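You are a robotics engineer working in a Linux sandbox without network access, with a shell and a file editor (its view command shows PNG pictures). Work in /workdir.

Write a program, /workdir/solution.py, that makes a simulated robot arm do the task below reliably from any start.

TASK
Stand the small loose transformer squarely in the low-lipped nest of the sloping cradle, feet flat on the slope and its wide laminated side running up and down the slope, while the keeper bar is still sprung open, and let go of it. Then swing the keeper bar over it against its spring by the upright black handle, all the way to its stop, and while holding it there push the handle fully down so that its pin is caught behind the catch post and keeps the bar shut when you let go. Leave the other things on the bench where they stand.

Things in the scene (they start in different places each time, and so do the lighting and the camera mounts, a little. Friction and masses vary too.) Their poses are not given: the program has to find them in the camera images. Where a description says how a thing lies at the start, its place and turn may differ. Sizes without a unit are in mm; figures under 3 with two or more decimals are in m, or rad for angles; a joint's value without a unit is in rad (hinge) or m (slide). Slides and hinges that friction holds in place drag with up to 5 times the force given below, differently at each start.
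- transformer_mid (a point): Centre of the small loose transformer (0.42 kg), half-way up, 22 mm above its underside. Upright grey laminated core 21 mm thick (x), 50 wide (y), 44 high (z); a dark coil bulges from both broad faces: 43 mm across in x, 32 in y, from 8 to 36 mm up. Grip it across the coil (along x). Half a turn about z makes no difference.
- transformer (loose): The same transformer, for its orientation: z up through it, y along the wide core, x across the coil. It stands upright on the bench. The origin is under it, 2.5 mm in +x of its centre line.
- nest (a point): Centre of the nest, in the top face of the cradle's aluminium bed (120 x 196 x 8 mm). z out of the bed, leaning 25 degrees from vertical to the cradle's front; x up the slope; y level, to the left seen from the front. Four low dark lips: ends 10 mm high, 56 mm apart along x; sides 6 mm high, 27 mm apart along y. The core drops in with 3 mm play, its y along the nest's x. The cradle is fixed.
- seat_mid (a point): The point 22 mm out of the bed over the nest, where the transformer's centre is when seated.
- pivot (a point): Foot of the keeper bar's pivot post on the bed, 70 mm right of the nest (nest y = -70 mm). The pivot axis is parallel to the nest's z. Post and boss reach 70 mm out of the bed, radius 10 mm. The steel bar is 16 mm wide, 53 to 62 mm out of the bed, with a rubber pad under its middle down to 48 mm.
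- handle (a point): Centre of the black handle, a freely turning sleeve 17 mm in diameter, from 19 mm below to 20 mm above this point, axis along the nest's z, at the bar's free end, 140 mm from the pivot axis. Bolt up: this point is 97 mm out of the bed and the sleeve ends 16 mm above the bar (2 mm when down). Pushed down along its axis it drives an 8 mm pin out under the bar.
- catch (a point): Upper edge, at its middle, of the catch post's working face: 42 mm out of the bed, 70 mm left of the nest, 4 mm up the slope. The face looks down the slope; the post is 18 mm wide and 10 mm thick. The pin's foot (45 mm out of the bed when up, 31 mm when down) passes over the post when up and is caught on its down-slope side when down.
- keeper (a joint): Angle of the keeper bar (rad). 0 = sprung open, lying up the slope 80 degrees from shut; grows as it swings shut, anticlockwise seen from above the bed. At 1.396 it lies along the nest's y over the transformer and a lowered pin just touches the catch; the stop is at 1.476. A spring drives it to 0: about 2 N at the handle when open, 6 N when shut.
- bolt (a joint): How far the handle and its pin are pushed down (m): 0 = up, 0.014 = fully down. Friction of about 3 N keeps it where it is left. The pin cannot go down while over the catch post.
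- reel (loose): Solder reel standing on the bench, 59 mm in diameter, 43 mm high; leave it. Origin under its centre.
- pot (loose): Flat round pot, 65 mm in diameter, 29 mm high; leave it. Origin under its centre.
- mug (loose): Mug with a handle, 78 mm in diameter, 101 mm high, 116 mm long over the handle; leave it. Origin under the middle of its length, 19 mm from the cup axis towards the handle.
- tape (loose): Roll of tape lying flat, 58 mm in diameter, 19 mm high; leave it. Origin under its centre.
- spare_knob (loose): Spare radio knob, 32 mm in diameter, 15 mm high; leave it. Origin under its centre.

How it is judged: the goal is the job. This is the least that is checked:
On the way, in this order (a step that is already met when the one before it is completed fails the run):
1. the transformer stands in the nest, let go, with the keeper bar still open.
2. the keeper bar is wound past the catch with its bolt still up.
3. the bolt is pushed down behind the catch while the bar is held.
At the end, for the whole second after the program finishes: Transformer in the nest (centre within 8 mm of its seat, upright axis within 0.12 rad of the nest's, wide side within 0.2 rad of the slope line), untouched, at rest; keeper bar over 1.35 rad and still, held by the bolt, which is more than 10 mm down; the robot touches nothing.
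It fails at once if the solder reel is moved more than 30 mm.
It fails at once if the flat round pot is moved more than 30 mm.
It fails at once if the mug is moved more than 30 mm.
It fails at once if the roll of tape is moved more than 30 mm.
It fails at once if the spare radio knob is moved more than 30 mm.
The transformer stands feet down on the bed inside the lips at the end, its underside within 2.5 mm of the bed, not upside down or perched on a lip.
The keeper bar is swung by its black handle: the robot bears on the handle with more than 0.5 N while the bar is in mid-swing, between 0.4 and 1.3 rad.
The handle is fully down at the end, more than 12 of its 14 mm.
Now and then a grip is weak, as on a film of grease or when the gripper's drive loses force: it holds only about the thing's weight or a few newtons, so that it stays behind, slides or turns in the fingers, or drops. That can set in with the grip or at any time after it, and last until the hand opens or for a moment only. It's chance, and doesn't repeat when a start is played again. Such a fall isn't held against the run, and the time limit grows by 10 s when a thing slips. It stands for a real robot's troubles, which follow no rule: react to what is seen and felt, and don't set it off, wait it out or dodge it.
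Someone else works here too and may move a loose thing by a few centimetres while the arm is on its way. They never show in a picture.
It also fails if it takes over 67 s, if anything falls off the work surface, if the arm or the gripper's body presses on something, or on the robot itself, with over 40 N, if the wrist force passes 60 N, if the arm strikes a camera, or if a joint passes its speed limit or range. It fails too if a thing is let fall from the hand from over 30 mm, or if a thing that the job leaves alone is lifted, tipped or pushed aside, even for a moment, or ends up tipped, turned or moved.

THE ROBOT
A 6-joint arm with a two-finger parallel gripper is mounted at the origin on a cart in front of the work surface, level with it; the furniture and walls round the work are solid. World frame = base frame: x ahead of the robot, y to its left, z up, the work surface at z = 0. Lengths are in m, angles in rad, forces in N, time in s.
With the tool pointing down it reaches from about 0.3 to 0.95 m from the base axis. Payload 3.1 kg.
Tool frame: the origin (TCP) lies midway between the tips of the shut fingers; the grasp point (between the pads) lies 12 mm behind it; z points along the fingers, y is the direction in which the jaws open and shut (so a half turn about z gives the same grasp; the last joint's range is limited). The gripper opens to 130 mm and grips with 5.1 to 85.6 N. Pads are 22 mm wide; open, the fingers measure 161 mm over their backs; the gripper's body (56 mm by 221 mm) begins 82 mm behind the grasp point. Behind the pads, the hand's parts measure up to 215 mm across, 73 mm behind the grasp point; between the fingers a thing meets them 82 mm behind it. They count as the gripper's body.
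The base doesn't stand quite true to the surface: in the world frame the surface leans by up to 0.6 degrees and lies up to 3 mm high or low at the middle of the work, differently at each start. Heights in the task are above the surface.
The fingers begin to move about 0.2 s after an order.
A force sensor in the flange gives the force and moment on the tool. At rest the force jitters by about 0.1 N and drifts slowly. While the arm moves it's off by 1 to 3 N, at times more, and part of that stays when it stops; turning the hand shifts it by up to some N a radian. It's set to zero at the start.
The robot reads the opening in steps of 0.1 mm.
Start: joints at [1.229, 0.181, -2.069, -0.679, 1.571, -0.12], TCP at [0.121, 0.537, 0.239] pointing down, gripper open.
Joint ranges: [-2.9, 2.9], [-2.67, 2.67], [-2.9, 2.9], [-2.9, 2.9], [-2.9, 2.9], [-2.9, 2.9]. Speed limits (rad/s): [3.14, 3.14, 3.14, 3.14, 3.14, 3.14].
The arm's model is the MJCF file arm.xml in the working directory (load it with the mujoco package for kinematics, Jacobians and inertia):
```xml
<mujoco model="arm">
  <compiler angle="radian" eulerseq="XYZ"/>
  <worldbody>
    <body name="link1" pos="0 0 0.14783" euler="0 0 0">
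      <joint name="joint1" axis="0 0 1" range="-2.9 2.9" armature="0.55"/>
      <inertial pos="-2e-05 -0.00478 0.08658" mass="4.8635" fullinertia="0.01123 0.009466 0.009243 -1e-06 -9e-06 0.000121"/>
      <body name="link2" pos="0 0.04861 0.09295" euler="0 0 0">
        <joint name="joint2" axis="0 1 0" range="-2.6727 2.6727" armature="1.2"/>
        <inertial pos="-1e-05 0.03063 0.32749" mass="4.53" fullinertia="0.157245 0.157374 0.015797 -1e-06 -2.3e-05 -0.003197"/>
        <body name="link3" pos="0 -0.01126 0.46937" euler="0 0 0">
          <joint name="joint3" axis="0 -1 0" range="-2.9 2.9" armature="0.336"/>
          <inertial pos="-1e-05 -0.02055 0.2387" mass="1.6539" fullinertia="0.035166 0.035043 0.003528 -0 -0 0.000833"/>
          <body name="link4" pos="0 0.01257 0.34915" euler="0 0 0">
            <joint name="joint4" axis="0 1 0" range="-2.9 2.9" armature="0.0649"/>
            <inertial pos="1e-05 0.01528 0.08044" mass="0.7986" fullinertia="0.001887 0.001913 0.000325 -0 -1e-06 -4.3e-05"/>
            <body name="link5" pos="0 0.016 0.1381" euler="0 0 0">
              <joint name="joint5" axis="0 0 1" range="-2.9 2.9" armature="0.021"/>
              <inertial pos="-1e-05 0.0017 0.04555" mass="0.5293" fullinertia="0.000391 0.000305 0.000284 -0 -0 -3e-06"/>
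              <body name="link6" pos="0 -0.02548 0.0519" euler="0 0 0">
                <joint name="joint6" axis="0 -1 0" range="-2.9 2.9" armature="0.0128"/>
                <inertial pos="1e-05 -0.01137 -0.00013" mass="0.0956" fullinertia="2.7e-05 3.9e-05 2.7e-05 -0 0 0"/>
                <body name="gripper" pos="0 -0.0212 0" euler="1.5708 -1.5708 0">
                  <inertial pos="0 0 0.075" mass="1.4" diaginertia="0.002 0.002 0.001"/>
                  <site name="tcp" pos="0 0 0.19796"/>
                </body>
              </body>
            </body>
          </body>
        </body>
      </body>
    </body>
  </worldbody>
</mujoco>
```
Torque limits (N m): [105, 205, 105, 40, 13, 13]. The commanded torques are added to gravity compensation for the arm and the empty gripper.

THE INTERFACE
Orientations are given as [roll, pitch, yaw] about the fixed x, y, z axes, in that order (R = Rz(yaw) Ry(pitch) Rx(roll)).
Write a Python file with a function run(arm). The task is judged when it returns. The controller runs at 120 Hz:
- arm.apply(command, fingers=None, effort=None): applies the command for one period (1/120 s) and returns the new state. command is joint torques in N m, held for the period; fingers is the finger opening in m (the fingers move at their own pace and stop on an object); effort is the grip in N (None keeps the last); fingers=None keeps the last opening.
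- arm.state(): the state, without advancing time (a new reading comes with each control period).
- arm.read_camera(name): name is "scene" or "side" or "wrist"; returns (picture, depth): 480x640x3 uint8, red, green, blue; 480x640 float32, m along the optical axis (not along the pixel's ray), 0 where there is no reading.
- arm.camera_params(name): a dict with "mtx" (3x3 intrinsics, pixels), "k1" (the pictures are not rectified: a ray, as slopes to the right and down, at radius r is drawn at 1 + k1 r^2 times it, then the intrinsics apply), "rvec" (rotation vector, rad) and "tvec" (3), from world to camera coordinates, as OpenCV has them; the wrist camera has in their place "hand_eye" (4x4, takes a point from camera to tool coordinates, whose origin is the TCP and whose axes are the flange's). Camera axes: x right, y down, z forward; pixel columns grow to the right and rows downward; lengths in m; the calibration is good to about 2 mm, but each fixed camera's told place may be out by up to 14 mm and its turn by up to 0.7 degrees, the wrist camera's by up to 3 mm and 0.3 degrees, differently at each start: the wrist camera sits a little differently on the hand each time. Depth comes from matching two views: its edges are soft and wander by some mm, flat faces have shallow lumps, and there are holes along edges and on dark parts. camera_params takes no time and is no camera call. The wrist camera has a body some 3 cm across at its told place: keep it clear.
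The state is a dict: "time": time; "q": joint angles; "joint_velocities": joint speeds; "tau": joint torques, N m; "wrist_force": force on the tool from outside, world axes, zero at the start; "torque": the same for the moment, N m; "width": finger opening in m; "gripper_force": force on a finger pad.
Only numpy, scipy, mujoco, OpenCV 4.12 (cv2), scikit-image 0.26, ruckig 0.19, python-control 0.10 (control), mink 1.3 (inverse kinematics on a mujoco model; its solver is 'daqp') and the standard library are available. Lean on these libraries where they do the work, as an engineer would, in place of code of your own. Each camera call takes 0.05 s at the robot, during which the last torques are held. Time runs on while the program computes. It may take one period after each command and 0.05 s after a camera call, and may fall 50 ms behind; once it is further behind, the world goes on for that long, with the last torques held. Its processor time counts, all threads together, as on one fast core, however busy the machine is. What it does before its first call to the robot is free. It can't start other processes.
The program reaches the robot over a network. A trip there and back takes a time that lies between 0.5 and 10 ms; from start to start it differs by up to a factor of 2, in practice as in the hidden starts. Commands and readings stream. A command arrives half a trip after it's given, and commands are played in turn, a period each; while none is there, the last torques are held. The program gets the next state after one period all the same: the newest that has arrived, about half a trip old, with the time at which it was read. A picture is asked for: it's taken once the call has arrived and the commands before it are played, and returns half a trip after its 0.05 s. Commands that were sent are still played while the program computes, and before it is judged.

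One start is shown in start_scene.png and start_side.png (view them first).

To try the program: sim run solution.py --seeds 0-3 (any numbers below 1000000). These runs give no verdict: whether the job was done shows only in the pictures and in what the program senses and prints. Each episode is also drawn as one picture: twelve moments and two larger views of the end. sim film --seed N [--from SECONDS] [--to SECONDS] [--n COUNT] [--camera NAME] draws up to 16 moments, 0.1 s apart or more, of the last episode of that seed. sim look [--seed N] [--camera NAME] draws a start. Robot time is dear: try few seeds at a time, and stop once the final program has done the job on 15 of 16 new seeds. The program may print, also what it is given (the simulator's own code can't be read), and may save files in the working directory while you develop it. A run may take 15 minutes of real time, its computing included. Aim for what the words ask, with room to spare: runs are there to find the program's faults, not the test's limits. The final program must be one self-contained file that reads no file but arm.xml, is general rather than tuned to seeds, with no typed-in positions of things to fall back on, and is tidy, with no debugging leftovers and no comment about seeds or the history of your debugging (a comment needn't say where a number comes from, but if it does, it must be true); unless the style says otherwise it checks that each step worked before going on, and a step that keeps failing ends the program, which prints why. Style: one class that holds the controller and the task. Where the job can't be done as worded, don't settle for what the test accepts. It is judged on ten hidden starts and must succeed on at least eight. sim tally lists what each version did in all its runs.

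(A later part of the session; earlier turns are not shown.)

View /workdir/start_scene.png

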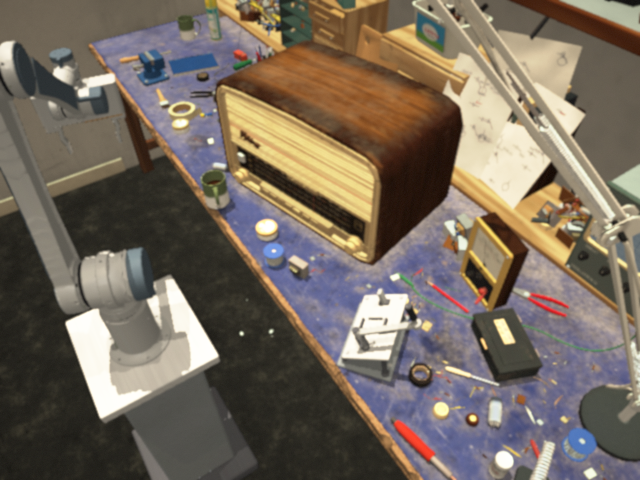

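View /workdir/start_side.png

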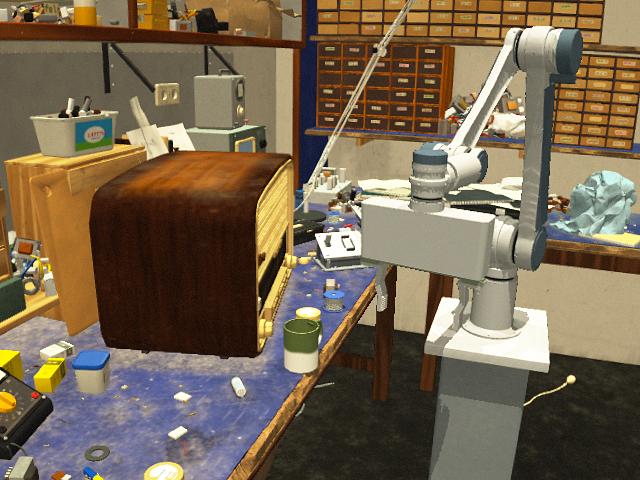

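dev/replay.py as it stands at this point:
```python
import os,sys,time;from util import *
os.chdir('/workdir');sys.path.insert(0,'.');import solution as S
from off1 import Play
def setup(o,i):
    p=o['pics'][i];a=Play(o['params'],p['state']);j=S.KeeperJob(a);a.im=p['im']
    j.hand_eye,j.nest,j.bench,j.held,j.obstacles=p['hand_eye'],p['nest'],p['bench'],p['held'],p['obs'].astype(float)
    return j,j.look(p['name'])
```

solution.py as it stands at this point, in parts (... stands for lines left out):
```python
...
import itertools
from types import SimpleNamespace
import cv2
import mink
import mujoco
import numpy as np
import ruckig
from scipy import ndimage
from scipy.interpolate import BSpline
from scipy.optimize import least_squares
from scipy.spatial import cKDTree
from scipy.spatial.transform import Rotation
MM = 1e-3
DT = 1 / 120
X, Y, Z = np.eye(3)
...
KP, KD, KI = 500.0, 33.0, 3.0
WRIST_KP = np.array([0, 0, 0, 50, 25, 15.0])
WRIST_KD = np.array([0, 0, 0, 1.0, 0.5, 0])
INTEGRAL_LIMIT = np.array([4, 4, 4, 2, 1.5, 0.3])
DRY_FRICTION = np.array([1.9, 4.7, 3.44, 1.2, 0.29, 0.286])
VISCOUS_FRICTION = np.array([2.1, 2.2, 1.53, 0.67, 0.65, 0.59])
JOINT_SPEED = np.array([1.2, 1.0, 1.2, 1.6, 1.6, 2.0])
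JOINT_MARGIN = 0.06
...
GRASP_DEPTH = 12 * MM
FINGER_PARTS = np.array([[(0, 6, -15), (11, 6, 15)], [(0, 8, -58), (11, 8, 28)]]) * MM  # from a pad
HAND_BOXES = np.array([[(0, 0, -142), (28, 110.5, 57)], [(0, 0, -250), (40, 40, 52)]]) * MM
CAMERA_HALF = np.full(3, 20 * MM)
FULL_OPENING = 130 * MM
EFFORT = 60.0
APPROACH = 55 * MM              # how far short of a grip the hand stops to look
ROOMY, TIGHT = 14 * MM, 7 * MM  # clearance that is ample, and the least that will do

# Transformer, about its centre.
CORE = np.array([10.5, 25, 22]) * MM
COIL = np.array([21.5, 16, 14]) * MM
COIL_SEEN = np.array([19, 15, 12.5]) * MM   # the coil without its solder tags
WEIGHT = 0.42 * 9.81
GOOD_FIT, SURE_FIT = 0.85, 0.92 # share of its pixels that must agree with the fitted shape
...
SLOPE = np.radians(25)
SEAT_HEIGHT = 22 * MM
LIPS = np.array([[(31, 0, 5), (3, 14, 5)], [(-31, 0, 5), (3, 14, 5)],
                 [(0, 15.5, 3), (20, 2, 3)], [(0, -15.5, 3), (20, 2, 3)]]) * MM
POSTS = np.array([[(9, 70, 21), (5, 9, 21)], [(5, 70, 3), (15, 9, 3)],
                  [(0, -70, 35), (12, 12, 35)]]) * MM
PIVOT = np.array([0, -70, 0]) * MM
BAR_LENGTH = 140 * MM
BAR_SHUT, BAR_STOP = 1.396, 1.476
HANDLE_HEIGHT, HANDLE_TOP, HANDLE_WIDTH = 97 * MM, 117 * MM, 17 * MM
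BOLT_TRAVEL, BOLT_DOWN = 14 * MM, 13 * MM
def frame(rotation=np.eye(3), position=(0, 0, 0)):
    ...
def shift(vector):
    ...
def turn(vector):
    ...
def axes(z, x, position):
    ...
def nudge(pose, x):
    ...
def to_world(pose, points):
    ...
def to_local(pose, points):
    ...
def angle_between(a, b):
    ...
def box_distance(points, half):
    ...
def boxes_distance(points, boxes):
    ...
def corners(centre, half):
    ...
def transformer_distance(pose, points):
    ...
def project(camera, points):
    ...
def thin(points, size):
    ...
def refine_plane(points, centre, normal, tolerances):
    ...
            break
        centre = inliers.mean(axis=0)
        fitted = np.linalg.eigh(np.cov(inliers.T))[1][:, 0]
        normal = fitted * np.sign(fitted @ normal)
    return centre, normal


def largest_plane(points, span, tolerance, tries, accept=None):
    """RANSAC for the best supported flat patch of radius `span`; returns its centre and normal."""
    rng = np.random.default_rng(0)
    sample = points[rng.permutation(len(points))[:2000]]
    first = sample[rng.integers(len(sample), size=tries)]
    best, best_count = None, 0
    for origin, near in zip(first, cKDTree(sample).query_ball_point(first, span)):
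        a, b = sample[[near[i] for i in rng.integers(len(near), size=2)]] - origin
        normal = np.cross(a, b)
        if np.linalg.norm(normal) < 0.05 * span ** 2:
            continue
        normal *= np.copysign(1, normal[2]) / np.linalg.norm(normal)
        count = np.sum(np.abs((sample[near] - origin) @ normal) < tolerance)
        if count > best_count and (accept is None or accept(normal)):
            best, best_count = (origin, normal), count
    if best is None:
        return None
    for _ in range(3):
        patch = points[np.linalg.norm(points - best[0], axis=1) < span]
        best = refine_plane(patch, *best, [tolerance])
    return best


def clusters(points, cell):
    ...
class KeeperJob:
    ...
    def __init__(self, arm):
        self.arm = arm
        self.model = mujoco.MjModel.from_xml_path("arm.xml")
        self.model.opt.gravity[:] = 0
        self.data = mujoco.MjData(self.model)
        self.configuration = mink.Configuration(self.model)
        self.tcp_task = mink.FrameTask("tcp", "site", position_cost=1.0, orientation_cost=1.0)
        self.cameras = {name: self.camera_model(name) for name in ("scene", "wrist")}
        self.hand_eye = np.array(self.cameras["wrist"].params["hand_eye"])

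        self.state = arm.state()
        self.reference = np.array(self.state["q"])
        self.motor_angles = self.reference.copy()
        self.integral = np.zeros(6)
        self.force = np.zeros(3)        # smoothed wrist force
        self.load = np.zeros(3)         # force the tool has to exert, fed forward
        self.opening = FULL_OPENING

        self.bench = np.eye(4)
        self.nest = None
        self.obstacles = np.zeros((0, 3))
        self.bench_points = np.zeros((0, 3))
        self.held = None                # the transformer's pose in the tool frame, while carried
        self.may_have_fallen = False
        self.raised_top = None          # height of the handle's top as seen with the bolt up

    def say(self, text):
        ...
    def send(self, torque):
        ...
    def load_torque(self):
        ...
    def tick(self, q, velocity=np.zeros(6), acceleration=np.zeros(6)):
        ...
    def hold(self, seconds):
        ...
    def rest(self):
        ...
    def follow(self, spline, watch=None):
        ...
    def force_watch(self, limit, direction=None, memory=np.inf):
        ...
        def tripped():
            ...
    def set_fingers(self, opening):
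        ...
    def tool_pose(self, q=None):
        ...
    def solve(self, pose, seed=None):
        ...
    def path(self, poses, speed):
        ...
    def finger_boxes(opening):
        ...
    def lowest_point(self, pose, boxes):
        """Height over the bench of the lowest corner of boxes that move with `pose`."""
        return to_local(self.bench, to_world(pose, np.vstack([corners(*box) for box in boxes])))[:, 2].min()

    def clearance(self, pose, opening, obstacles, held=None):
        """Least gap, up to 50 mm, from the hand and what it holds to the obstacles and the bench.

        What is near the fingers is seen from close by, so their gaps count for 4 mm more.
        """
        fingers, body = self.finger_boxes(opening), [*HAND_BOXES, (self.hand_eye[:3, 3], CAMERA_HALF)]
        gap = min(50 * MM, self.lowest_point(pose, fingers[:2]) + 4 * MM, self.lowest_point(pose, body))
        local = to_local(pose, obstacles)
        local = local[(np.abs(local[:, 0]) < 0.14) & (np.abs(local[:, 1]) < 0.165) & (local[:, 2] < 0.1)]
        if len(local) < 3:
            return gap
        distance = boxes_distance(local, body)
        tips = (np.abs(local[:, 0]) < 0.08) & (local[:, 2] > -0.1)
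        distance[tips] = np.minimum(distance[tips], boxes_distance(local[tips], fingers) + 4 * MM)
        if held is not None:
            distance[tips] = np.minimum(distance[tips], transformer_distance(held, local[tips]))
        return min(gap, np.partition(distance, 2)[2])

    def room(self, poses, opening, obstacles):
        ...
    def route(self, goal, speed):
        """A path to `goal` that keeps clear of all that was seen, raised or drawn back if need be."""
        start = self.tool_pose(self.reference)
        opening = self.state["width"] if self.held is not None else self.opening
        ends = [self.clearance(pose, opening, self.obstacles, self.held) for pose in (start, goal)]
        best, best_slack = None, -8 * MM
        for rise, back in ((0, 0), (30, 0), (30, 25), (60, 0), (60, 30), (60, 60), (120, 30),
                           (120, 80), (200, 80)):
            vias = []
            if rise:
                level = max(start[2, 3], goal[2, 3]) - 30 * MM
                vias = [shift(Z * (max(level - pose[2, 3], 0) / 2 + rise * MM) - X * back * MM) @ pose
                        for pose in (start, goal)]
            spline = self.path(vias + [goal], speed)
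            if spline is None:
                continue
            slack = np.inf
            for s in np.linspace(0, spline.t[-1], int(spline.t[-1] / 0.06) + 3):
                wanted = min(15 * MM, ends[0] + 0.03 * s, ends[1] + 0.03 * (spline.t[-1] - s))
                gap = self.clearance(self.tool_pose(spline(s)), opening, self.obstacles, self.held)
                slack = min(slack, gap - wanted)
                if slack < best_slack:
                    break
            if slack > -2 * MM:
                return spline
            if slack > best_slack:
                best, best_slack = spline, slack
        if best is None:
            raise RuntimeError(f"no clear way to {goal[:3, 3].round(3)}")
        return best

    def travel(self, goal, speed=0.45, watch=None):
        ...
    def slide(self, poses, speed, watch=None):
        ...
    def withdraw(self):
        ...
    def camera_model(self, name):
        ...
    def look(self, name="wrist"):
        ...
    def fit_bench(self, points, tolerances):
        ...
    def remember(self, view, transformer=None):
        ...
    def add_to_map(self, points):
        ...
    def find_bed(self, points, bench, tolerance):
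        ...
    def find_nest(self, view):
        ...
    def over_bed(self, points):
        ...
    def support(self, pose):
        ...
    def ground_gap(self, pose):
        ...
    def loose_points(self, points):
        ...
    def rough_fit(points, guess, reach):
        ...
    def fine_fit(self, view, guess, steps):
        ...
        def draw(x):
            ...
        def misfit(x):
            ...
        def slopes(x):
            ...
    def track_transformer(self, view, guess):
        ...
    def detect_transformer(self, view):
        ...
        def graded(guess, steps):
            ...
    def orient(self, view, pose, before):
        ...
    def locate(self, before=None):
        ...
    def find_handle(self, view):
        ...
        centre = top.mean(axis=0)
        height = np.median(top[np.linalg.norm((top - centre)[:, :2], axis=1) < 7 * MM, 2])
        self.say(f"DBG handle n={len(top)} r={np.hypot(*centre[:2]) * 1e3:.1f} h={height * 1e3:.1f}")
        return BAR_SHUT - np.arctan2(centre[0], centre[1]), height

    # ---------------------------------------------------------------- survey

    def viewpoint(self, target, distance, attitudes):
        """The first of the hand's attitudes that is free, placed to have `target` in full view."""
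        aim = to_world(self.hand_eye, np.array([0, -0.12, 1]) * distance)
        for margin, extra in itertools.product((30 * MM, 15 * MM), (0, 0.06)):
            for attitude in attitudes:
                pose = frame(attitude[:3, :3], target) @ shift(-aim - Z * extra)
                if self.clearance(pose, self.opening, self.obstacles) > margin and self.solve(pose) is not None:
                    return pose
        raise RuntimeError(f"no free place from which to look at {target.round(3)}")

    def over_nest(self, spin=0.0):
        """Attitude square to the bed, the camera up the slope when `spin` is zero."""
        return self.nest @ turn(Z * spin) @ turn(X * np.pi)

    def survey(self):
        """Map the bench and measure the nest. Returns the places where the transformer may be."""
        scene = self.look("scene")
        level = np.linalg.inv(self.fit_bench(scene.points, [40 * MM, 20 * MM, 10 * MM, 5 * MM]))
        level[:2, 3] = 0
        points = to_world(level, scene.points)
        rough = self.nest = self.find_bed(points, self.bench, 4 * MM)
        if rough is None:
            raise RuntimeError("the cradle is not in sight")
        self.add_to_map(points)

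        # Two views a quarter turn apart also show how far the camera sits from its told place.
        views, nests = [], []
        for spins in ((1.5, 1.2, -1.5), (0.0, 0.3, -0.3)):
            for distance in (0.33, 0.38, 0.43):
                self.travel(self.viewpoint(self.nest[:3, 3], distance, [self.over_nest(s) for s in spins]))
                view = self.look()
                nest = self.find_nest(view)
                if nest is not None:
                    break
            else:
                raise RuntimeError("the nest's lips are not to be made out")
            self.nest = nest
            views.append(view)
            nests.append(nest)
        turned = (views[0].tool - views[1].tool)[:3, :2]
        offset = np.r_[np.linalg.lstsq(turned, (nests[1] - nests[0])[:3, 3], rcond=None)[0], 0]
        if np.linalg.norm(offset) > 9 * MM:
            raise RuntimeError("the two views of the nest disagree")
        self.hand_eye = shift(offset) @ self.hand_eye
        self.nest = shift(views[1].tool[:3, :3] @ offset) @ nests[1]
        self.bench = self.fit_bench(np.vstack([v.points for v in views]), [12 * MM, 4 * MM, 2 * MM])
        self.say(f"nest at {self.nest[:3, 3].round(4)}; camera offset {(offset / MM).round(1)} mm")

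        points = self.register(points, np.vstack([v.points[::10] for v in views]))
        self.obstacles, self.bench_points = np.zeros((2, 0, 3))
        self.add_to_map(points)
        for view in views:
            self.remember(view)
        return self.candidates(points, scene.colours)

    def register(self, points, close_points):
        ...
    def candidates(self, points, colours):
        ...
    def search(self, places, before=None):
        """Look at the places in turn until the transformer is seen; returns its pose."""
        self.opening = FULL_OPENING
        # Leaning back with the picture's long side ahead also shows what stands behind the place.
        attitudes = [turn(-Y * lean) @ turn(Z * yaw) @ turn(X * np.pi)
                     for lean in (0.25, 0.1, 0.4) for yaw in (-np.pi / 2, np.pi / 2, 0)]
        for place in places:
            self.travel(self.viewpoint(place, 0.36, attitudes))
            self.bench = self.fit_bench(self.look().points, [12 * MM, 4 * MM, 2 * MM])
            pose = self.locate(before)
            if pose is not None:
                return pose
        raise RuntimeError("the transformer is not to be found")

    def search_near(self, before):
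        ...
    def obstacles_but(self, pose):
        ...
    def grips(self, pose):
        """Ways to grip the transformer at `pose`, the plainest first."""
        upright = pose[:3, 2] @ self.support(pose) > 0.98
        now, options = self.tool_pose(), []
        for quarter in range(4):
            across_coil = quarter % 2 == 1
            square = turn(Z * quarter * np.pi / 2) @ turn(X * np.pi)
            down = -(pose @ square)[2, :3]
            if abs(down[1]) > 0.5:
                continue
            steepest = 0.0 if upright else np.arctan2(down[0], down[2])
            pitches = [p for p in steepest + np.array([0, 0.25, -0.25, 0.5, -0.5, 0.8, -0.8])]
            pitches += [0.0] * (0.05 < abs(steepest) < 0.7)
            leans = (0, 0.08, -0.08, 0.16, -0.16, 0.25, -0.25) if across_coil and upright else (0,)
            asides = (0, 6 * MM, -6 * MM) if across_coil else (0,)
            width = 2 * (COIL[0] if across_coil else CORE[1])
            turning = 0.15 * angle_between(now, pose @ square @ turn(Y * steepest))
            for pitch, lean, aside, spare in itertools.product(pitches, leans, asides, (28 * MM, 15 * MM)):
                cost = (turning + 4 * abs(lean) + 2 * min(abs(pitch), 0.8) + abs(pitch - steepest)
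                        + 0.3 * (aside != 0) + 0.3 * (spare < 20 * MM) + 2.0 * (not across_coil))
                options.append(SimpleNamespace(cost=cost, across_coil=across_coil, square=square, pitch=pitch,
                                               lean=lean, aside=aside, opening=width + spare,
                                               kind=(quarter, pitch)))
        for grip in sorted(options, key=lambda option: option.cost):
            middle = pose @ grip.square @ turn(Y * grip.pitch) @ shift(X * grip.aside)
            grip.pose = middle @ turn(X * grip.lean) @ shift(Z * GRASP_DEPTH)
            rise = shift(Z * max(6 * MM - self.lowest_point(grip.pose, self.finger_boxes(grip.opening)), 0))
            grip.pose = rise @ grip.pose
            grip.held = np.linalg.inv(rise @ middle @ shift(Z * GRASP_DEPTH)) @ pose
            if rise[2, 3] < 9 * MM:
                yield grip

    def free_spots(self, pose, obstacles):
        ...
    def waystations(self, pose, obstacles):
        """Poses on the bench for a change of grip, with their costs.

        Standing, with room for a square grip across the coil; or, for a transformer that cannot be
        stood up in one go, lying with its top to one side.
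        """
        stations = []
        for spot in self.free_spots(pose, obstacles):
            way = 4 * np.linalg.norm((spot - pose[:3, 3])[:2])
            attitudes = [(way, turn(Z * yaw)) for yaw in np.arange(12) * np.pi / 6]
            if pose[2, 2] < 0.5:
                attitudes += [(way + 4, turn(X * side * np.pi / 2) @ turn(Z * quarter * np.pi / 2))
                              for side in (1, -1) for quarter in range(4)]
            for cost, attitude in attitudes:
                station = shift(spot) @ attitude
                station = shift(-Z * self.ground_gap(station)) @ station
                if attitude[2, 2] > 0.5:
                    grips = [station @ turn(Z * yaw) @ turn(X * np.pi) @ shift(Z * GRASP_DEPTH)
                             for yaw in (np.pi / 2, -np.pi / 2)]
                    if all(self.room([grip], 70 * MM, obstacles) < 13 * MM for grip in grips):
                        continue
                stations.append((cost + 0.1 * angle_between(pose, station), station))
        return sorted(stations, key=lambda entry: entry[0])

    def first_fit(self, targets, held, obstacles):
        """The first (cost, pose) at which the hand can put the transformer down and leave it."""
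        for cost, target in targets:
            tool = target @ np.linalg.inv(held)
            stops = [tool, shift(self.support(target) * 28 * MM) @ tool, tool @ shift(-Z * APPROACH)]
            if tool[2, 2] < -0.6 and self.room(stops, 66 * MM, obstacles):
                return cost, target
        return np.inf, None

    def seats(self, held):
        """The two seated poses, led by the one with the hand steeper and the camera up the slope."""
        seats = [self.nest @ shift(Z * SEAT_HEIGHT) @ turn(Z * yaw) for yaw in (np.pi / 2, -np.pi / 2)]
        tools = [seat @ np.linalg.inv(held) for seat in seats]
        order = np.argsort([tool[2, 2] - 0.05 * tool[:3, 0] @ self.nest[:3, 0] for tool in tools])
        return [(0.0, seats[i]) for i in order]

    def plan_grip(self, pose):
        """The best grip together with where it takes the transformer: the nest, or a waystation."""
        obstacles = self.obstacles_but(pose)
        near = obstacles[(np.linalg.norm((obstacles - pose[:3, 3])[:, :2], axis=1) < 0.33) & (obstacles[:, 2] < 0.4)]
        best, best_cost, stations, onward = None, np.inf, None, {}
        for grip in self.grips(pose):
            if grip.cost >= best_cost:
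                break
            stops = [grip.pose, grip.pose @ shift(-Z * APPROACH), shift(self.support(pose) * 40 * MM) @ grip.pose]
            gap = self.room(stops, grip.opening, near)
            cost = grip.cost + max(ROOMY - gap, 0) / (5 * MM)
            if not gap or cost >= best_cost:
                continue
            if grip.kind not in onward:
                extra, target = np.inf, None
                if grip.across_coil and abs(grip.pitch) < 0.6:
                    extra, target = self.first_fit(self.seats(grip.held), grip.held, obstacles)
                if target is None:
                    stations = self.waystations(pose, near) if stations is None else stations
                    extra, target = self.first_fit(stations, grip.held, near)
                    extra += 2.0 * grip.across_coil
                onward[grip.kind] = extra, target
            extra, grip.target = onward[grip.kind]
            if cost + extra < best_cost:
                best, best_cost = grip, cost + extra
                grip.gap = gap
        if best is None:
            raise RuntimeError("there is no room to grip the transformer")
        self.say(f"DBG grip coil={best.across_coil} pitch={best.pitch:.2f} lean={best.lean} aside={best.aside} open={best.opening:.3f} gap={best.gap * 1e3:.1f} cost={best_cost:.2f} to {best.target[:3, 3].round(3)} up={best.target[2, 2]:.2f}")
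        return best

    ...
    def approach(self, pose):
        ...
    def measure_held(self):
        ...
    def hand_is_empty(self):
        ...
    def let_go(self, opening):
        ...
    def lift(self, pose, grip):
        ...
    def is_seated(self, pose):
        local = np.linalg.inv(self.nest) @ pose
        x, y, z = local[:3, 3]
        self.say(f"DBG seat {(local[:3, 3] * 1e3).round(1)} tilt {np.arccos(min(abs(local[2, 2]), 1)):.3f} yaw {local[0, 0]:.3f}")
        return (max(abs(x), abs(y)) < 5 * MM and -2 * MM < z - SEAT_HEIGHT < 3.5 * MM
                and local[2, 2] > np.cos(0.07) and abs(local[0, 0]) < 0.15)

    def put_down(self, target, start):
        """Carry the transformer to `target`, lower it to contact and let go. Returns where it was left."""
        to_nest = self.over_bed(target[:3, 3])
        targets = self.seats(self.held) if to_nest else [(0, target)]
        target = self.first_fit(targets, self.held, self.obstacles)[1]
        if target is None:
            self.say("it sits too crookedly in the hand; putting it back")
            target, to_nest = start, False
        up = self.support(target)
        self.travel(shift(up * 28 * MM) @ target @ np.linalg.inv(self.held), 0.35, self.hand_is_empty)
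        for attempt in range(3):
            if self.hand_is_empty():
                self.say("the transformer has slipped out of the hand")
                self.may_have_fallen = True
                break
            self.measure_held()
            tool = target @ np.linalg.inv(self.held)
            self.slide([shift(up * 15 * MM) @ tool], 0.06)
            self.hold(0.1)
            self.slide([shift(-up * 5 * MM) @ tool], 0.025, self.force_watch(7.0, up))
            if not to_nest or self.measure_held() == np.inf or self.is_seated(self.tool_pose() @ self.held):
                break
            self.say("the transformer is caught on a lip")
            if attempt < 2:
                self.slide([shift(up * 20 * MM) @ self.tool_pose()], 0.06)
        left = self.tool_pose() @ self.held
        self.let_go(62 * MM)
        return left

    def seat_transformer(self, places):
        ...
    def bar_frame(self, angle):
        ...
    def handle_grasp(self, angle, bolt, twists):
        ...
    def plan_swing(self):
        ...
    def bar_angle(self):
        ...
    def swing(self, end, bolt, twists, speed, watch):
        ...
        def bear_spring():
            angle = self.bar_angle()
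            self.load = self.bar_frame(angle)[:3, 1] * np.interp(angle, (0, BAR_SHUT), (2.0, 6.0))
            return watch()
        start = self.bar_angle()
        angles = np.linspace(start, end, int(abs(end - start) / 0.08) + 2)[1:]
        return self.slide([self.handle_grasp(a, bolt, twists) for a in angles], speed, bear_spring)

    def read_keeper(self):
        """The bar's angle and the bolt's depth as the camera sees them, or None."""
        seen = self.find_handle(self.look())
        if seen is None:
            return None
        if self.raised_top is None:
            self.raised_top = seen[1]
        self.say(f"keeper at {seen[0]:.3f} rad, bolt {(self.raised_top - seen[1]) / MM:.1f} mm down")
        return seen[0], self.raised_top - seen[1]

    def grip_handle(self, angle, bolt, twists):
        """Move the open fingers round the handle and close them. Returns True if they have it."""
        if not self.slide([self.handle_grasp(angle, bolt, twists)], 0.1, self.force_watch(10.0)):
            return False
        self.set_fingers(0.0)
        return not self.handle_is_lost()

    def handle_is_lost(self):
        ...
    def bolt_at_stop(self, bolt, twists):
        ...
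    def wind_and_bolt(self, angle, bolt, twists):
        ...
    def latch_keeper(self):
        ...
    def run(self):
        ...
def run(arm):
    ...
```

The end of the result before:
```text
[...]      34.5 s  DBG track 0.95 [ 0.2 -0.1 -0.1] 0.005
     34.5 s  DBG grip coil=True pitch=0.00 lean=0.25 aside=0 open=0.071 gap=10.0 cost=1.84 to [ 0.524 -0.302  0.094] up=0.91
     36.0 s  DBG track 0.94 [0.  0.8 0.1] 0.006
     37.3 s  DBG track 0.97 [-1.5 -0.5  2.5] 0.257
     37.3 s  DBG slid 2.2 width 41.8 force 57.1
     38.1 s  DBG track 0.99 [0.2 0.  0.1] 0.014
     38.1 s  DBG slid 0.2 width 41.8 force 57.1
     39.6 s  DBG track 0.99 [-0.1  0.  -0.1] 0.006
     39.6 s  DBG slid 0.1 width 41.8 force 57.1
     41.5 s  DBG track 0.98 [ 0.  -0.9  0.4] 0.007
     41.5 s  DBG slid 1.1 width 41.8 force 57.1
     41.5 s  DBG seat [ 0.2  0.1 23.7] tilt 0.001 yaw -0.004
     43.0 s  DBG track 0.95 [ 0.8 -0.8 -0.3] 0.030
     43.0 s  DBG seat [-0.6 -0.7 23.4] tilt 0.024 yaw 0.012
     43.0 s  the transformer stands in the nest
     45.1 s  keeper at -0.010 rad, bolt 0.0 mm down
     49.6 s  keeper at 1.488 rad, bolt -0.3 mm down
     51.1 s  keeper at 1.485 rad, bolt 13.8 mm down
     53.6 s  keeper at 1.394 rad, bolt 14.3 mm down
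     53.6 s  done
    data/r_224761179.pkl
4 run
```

```bash
cd /workdir/dev; cat > v10.py <<'E'
from replay import *
import matplotlib.pyplot as plt
o=load('224761179');i=[k for k,p in enumerate(o['pics']) if 13.4<p['state']['time']][0];j,v=setup(o,i)
for c,t in j.seats(j.held):
    tool=t@np.linalg.inv(j.held)
    for st in [tool,S.shift(j.nest[:3,2]*.028)@tool,tool@S.shift(-S.Z*.055)]:
        L=S.to_local(st,j.obstacles);d=S.boxes_distance(L,[*S.HAND_BOXES,(j.hand_eye[:3,3],S.CAMERA_HALF)]);df=S.boxes_distance(L,j.finger_boxes(.066))
        print(j.clearance(st,.066,j.obstacles),j.solve(st),S.to_local(j.nest,j.obstacles[np.argsort(d)[2]]).round(3),np.sort(d)[2].round(4),S.to_local(j.nest,j.obstacles[np.argsort(df)[2]]).round(3),np.sort(df)[2].round(4))
o=load('224668515');j,v=setup(o,1);j.nest=j.find_nest(v);j.opening=.13
for dist in(.33,.39):
  for sp in (0,.3,-.3,.6,-.6,3.14):
    aim=S.to_world(j.hand_eye,np.array([0,-.12,1])*dist);st=S.frame(j.over_nest(sp)[:3,:3],j.nest[:3,3])@S.shift(-aim)
    L=S.to_local(st,j.obstacles);d=S.boxes_distance(L,[*S.HAND_BOXES,(j.hand_eye[:3,3],S.CAMERA_HALF)])
    print(dist,sp,round(j.clearance(st,.13,j.obstacles),4),j.obstacles[np.argsort(d)[2]].round(3),j.solve(st))
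P=j.obstacles;P=P[(abs(P[:,0]-.55)<.25)&(abs(P[:,1]+.2)<.3)];P=P[np.argsort(P[:,2])];plt.figure(figsize=(12,10));plt.scatter(-P[:,1],P[:,0],c=P[:,2],s=6,cmap='turbo');plt.colorbar();plt.savefig('pics/a.png',dpi=80)
E
python v10.py
```

View /workdir/pics/a.png

```text
0.004512292456397473 [-0.63422302  0.8173423  -2.3855353  -2.12233457  1.57461936  0.42156728] [ 0.002 -0.073  0.07 ] 0.0145 [ 0.    -0.062  0.071] 0.0005
0.010779018948613949 [-0.62260734  0.73844401 -2.41660385 -2.07451599  1.56915002  0.43181475] [ 0.002 -0.073  0.07 ] 0.0418 [ 0.    -0.062  0.071] 0.0068
0.008512292456397454 [-0.6346779   0.66193417 -2.46098491 -2.04237448  1.57483354  0.42116598] [-0.005 -0.071  0.071] 0.0694 [ 0.    -0.062  0.071] 0.0045
0.00020633838381978187 [-0.46365566  0.68470904 -2.23613553 -1.5610229   1.12733233 -2.49729843] [-0.013  0.148  0.171] 0.0002 [0.004 0.045 0.001] 0.0042
0.000731868530177357 [-0.45046536  0.60877816 -2.25376615 -1.49657075  1.12460862 -2.48300091] [-0.002  0.15   0.204] 0.0007 [ 0.002 -0.06   0.056] 0.0154
-0.008245906894175883 [-0.4207831   0.54257689 -2.23866942 -1.40124517  1.11877485 -2.45069355] [0.001 0.149 0.211] -0.0082 [0.004 0.06  0.04 ] 0.0193
0.33 0 -0.0079 [ 0.62  -0.149  0.287] [-0.35140539  0.37908896 -2.31761599 -1.40780654  1.24538452  0.83914174]
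0.33 0.3 0.0066 [ 0.617 -0.119  0.299] [-0.35788132  0.37218706 -2.3468017  -1.43218315  1.2471918   0.5325806 ]
0.33 -0.3 -0.02 [ 0.616 -0.163  0.305] [-0.35080125  0.3845332  -2.28761259 -1.38305089  1.24521743  1.13975442]
0.33 0.6 0.0274 [ 0.614 -0.097  0.257] [-0.36996168  0.36427141 -2.37247478 -1.45380694  1.25059864  0.2203628 ]
0.33 -0.6 -0.0161 [ 0.618 -0.172  0.34 ] [-0.35579318  0.38810574 -2.25942665 -1.36005189  1.24661007  1.43469585]
0.33 3.14 0.0177 [ 0.616 -0.17   0.285] [-0.47863504  0.33951449 -2.2886016  -1.37773171  1.28318256 -2.42830374]
0.39 0 -0.007 [ 0.611 -0.127  0.371] [-0.3219951   0.21987098 -2.27204096 -1.19334106  1.23733929  0.86903813]
0.39 0.3 0.0023 [ 0.606 -0.094  0.37 ] [-0.32511693  0.20983086 -2.29649528 -1.20879617  1.23817952  0.56585657]
0.39 -0.3 -0.0161 [ 0.612 -0.146  0.362] [-0.32390234  0.22819737 -2.24766298 -1.1779246   1.23785358  1.16709458]
0.39 0.6 0.0149 [ 0.588 -0.049  0.383] [-0.33324203  0.19888889 -2.31881409 -1.22286617  1.24038232  0.25758516]
0.39 -0.6 -0.0095 [ 0.626 -0.165  0.365] [-0.33044284  0.23415552 -2.22549112 -1.16388183  1.23962406  1.46043424]
0.39 3.14 0.0203 [ 0.618 -0.171  0.343] [-0.43522504  0.18256678 -2.26737193 -1.1870376   1.26976619 -2.38516326]
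```

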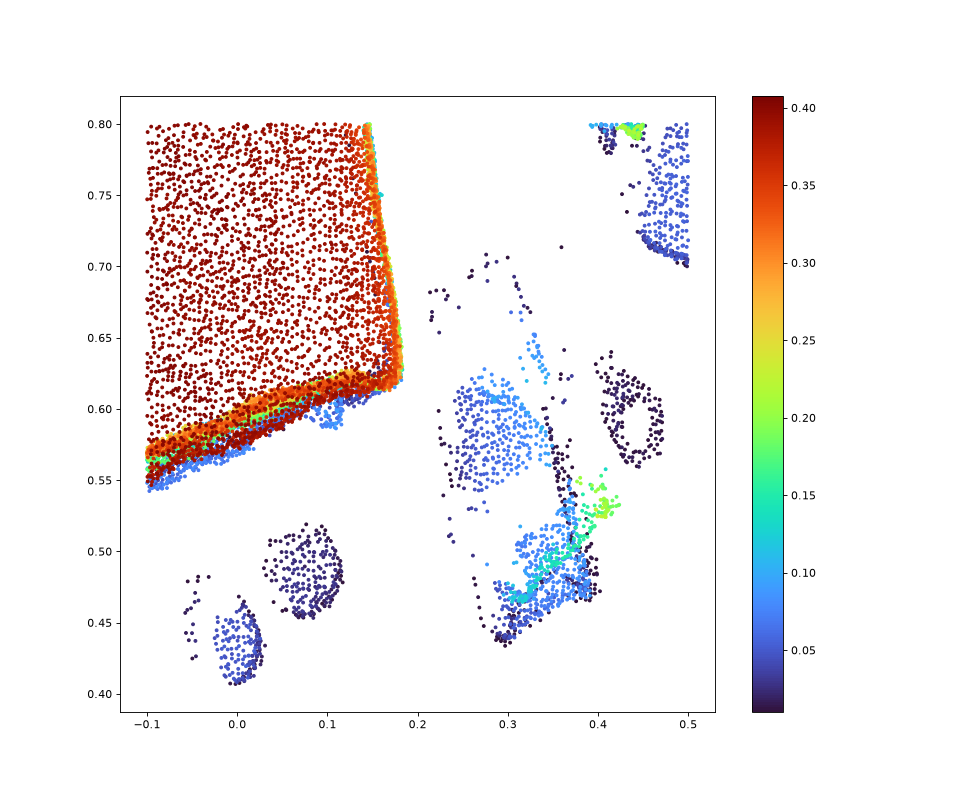

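```bash
cd /workdir; cat > dev/ed.py <<'E'
s=open('/workdir/solution.py').read()
def between(a,b,new):
    global s
    i=s.index(a);j=s.index(b,i);s=s[:i]+new+s[j:]
def rep(a,b):
    global s
    assert a in s,a
    s=s.replace(a,b)
def save():open('/workdir/solution.py','w').write(s)
E
cd dev; python - <<'E'
from ed import *
rep("ROOMY, TIGHT = 14 * MM, 7 * MM ","ROOMY, TIGHT = 16 * MM, 8 * MM ")
rep("count for 4 mm more","count for 6 mm more");rep("fingers[:2]) + 4 * MM","fingers[:2]) + 6 * MM");rep("fingers) + 4 * MM)","fingers) + 6 * MM)")
rep("obstacles) < 13 * MM for grip","obstacles) < 15 * MM for grip")
rep("wanted = min(15 * MM,","wanted = min(self.berth,")
rep("        self.bench_points = np.zeros((0, 3))\n","        self.bench_points = np.zeros((0, 3))\n        self.berth = 35 * MM            # gap kept while travelling; wide until the map is trued\n")
rep("        self.add_to_map(points)\n        for view in views:","        self.berth = ROOMY\n        self.add_to_map(points)\n        for view in views:")
between("    def viewpoint(","    def survey(",'''    def viewpoint(self, aims, distance):
        """The first free tool pose that has the attitude of an aim and its origin in full view."""
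        centre = to_world(self.hand_eye, np.array([0, -0.12, 1]) * distance)
        for margin, extra, aim in itertools.product((40 * MM, 25 * MM), (0, 0.06), aims):
            pose = aim @ shift(-centre - Z * extra)
            if self.clearance(pose, self.opening, self.obstacles) > margin and self.solve(pose) is not None:
                return pose
        raise RuntimeError(f"no free place from which to look at {aims[0][:3, 3].round(3)}")

    def view_nest(self, spins):
        """Look squarely at the bed, the camera up the slope at a spin of zero, and measure the nest."""
        asides = np.array([(0, 0, 0), (0, -40, 0), (20, -80, 0), (0, 40, 0)]) * MM
        aims = [self.nest @ shift(aside) @ turn(Y * tilt) @ turn(Z * spin) @ turn(X * np.pi)
                for tilt, aside, spin in itertools.product((0, 0.3), asides, spins)]
        for distance in (0.33, 0.38, 0.43):
            self.travel(self.viewpoint(aims, distance))
            view = self.look()
            nest = self.find_nest(view)
            if nest is not None:
                self.nest = nest
                return view, nest
        raise RuntimeError("the nest's lips are not to be made out")

''')
between("        views, nests = [], []","        turned = (views",'''        views, nests = zip(self.view_nest((1.6, 1.9, -1.6)), self.view_nest((0.0, 0.4)))
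''')
rep("self.viewpoint(place, 0.36, attitudes)","self.viewpoint([shift(place) @ attitude for attitude in attitudes], 0.36)")
between("    def first_fit(","    def plan_grip(",'''    def best_target(self, targets, holds, obstacles):
        """The cheapest (cost, pose) at which the hand can put the transformer down and leave it.

        `holds` are the poses in the hand that the transformer may turn out to have.
        """
        best = np.inf, None
        for cost, target in targets:
            if cost >= best[0]:
                break
            tools = [target @ np.linalg.inv(held) for held in holds]
            stops = [stop for tool in tools for stop in
                     (tool, shift(self.support(target) * HOVER) @ tool, tool @ shift(-Z * APPROACH))]
            gap = tools[0][2, 2] < -0.6 and self.room(stops, self.release_opening(holds[0]), obstacles)
            if gap and cost + crowding(gap) < best[0]:
                best = cost + crowding(gap), target
        return best

    @staticmethod
    def release_opening(held):
        return 2 * (COIL[0] if abs(held[1, 0]) > 0.7 else CORE[1]) + 15 * MM

    def seats(self, held):
        """The two seated poses with their costs; best with a steep hand and the camera up the slope."""
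        seats = [self.nest @ shift(Z * SEAT_HEIGHT) @ turn(Z * yaw) for yaw in (np.pi / 2, -np.pi / 2)]
        tools = [seat @ np.linalg.inv(held) for seat in seats]
        order = np.argsort([tool[2, 2] - 0.05 * tool[:3, 0] @ self.nest[:3, 0] for tool in tools])
        return [(0.0, seats[order[0]]), (0.5, seats[order[1]])]

''')
rep("def largest_plane(",'''def crowding(gap):
    """What a plan is charged for leaving only this much clearance."""
    return max(ROOMY - gap, 0) / (5 * MM)


def largest_plane(''')
rep("grip.cost + max(ROOMY - gap, 0) / (5 * MM)","grip.cost + crowding(gap)")
rep("ROOMY, TIGHT =","HOVER = 28 * MM                 # how far above its place the transformer is brought\nROOMY, TIGHT =")
rep("shift(up * 28 * MM)","shift(up * HOVER)")
rep("kind=(quarter, pitch)))","kind=(quarter, pitch, lean)))")
rep('''            grip.held = np.linalg.inv(rise @ middle @ shift(Z * GRASP_DEPTH)) @ pose
''','''            # Leaning jaws may or may not pull the transformer square to them.
            tools = [rise @ middle @ shift(Z * GRASP_DEPTH)] + [grip.pose] * (grip.lean != 0)
            grip.holds = [np.linalg.inv(tool) @ pose for tool in tools]
''')
rep("self.first_fit(self.seats(grip.held), grip.held, obstacles)","self.best_target(self.seats(grip.holds[0]), grip.holds, obstacles)")
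rep("self.first_fit(stations, grip.held, near)","self.best_target(stations, grip.holds, near)")
between("        to_nest = self.over_bed(target[:3, 3])","        up = self.support(target)",'''        targets = self.seats(self.held) if self.over_bed(target[:3, 3]) else [(0.0, target)]
        target = self.best_target(targets, [self.held], self.obstacles)[1]
        if target is None:
            self.say("it sits too crookedly in the hand; setting it down for another grip")
            target = self.best_target(self.waystations(start, self.obstacles), [self.held], self.obstacles)[1]
        target = start if target is None else target
        to_nest = self.is_seated(target)
''')
rep("self.let_go(62 * MM)","self.let_go(self.release_opening(self.held))")
between("    def read_keeper(","    def grip_handle(",'''    def read_keeper(self):
        """The bar's angle and the bolt's depth as the camera sees them, or None."""
        seen = self.find_handle(self.look())
        if seen is None:
            return None
        self.raised_top = max(self.raised_top, seen[1])
        self.say(f"keeper at {seen[0]:.3f} rad, bolt {(self.raised_top - seen[1]) / MM:.1f} mm down")
        return seen[0], self.raised_top - seen[1]

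''')
rep("self.raised_top = None          #","self.raised_top = 0.0           #")
rep("        self.say(f\"DBG seat","        if 1: self.say(f\"DBG seat")
save()
E
cat > v11.py <<'E'
from replay import *
import io,contextlib
for f in sorted(glob.glob('data/r_*')):
    f=f[7:-4]
    try:o=load(f)
    except Exception:continue
    if len(o['pics'])<4:continue
    j,sc=setup(o,0);p=o['pics'][3];j.nest,j.bench=p['nest'],p['bench']
    level=np.linalg.inv(j.fit_bench(sc.points,[.04,.02,.01,.005]));level[:2,3]=0;P=S.to_world(level,sc.points)
    V=[setup(o,k)[1] for k in(1,2)];print(f)
    P=j.register(P,np.vstack([v.points[::10] for v in V]));j.candidates(P,sc.colours)
E
python v11.py
```

```text
224092971
  0.1 s  DBG scene shift [-0.0076 -0.0036  0.    ]
  0.1 s  DBG cand [ 0.416 -0.116  0.041] n=240 top=0.045 [110. 140. 200.] 1.32
  0.1 s  DBG cand [0.428 0.165 0.033] n=62 top=0.037 [255.  253.  223.5] 1.40
  0.1 s  DBG cand [0.454 0.044 0.038] n=105 top=0.044 [226. 200. 163.] 1.21
224177740
  0.1 s  DBG scene shift [-0.0021 -0.0011  0.    ]
  0.1 s  DBG cand [0.436 0.012 0.036] n=139 top=0.043 [115. 147. 216.] 1.39
  0.1 s  DBG cand [0.429 0.126 0.039] n=93 top=0.045 [237. 215. 177.] 1.24
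224179334
  0.1 s  DBG scene shift [ 0.007  -0.0029  0.    ]
  0.1 s  DBG cand [0.456 0.13  0.037] n=109 top=0.038 [119. 151. 223.] 1.64
  0.1 s  DBG cand [ 0.455 -0.125  0.039] n=162 top=0.043 [226.  203.5 174.5] 1.19
224179801
  0.1 s  DBG scene shift [-0.0074 -0.0079  0.    ]
  0.1 s  DBG cand [ 0.402 -0.002  0.038] n=43 top=0.035 [254. 253. 246.] 1.32
  0.1 s  DBG cand [ 0.411 -0.112  0.048] n=243 top=0.047 [116. 149. 226.] 1.50
  0.1 s  DBG cand [0.409 0.132 0.042] n=93 top=0.040 [229. 206. 180.] 1.26
224264484
  0.1 s  DBG scene shift [-0.0064 -0.0032  0.    ]
  0.1 s  DBG cand [0.414 0.011 0.034] n=19 top=0.034 [252. 243. 206.] 1.49
  0.1 s  DBG cand [ 0.433 -0.103  0.037] n=206 top=0.041 [112. 132. 182.] 1.33
  0.1 s  DBG cand [0.453 0.184 0.038] n=60 top=0.039 [169. 147. 120.] 1.35
224293008
  0.1 s  DBG scene shift [0.0128 0.005  0.    ]
  0.1 s  DBG cand [0.401 0.169 0.026] n=66 top=0.036 [255.  251.5 207.5] 1.47
  0.1 s  DBG cand [0.41  0.069 0.036] n=204 top=0.048 [117. 144. 212.] 1.45
  0.1 s  DBG cand [ 0.44  -0.143  0.036] n=151 top=0.047 [226. 204. 178.] 1.27
224299055
  0.1 s  DBG scene shift [ 0.004  -0.0098  0.    ]
  0.1 s  DBG cand [ 0.404 -0.022  0.034] n=138 top=0.037 [255.  254.  245.5] 1.24
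  0.1 s  DBG cand [ 0.412 -0.127  0.041] n=172 top=0.046 [240. 222. 198.] 1.16
  0.1 s  DBG cand [0.417 0.168 0.04 ] n=167 top=0.045 [120. 152. 226.] 1.44
224301520
  0.1 s  DBG scene shift [-0.01    0.0123  0.    ]
  0.1 s  DBG cand [ 0.417 -0.099  0.035] n=151 top=0.041 [120. 146. 208.] 1.38
  0.1 s  DBG cand [0.426 0.192 0.035] n=93 top=0.043 [195. 172. 145.] 1.19
  0.1 s  DBG cand [0.449 0.021 0.031] n=19 top=0.037 [254. 255. 249.] 1.29
224307555
  0.1 s  DBG scene shift [-0.004   0.0048  0.    ]
  0.1 s  DBG cand [0.427 0.165 0.035] n=52 top=0.037 [253.  249.5 233. ] 1.33
  0.1 s  DBG cand [0.437 0.009 0.044] n=151 top=0.050 [214. 199. 176.] 1.29
  0.1 s  DBG cand [ 0.447 -0.086  0.043] n=233 top=0.047 [109. 142. 217.] 1.53
224326752
  0.1 s  DBG scene shift [-0.0014 -0.0028  0.    ]
  0.1 s  DBG cand [0.404 0.178 0.041] n=147 top=0.043 [110. 141. 214.] 1.42
  0.1 s  DBG cand [ 0.415 -0.023  0.041] n=117 top=0.044 [220. 202. 176.] 1.09
  0.1 s  DBG cand [ 0.435 -0.1    0.035] n=48 top=0.036 [255.  253.5 238.5] 1.36
224651883
  0.1 s  DBG scene shift [-0.006  -0.0032  0.    ]
  0.1 s  DBG cand [0.415 0.013 0.034] n=17 top=0.034 [254. 253. 208.] 1.50
  0.1 s  DBG cand [ 0.433 -0.103  0.037] n=204 top=0.041 [112. 132. 182.] 1.34
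  0.1 s  DBG cand [0.454 0.184 0.038] n=60 top=0.038 [169. 147. 120.] 1.35
224700596
  0.1 s  DBG scene shift [-0.0011 -0.0027  0.    ]
  0.1 s  DBG cand [0.405 0.178 0.041] n=146 top=0.043 [109.5 141.  214. ] 1.43
  0.1 s  DBG cand [ 0.416 -0.023  0.041] n=117 top=0.044 [220. 202. 176.] 1.09
  0.1 s  DBG cand [ 0.435 -0.1    0.035] n=48 top=0.036 [255.  253.5 238.5] 1.36
224716716
  0.1 s  DBG scene shift [ 0.0045 -0.0143  0.    ]
  0.1 s  DBG cand [0.437 0.195 0.037] n=93 top=0.042 [167. 148. 123.] 1.17
  0.1 s  DBG cand [ 0.478 -0.111  0.042] n=222 top=0.048 [110. 131. 188.] 1.43
224761179
  0.1 s  DBG scene shift [-0.008  -0.0067  0.    ]
  0.1 s  DBG cand [0.399 0.152 0.035] n=120 top=0.037 [255. 255. 246.] 1.25
  0.1 s  DBG cand [ 0.448 -0.122  0.046] n=250 top=0.048 [123. 157. 227.] 1.56
  0.1 s  DBG cand [ 0.465 -0.027  0.043] n=133 top=0.048 [207. 186. 161.] 1.27
```

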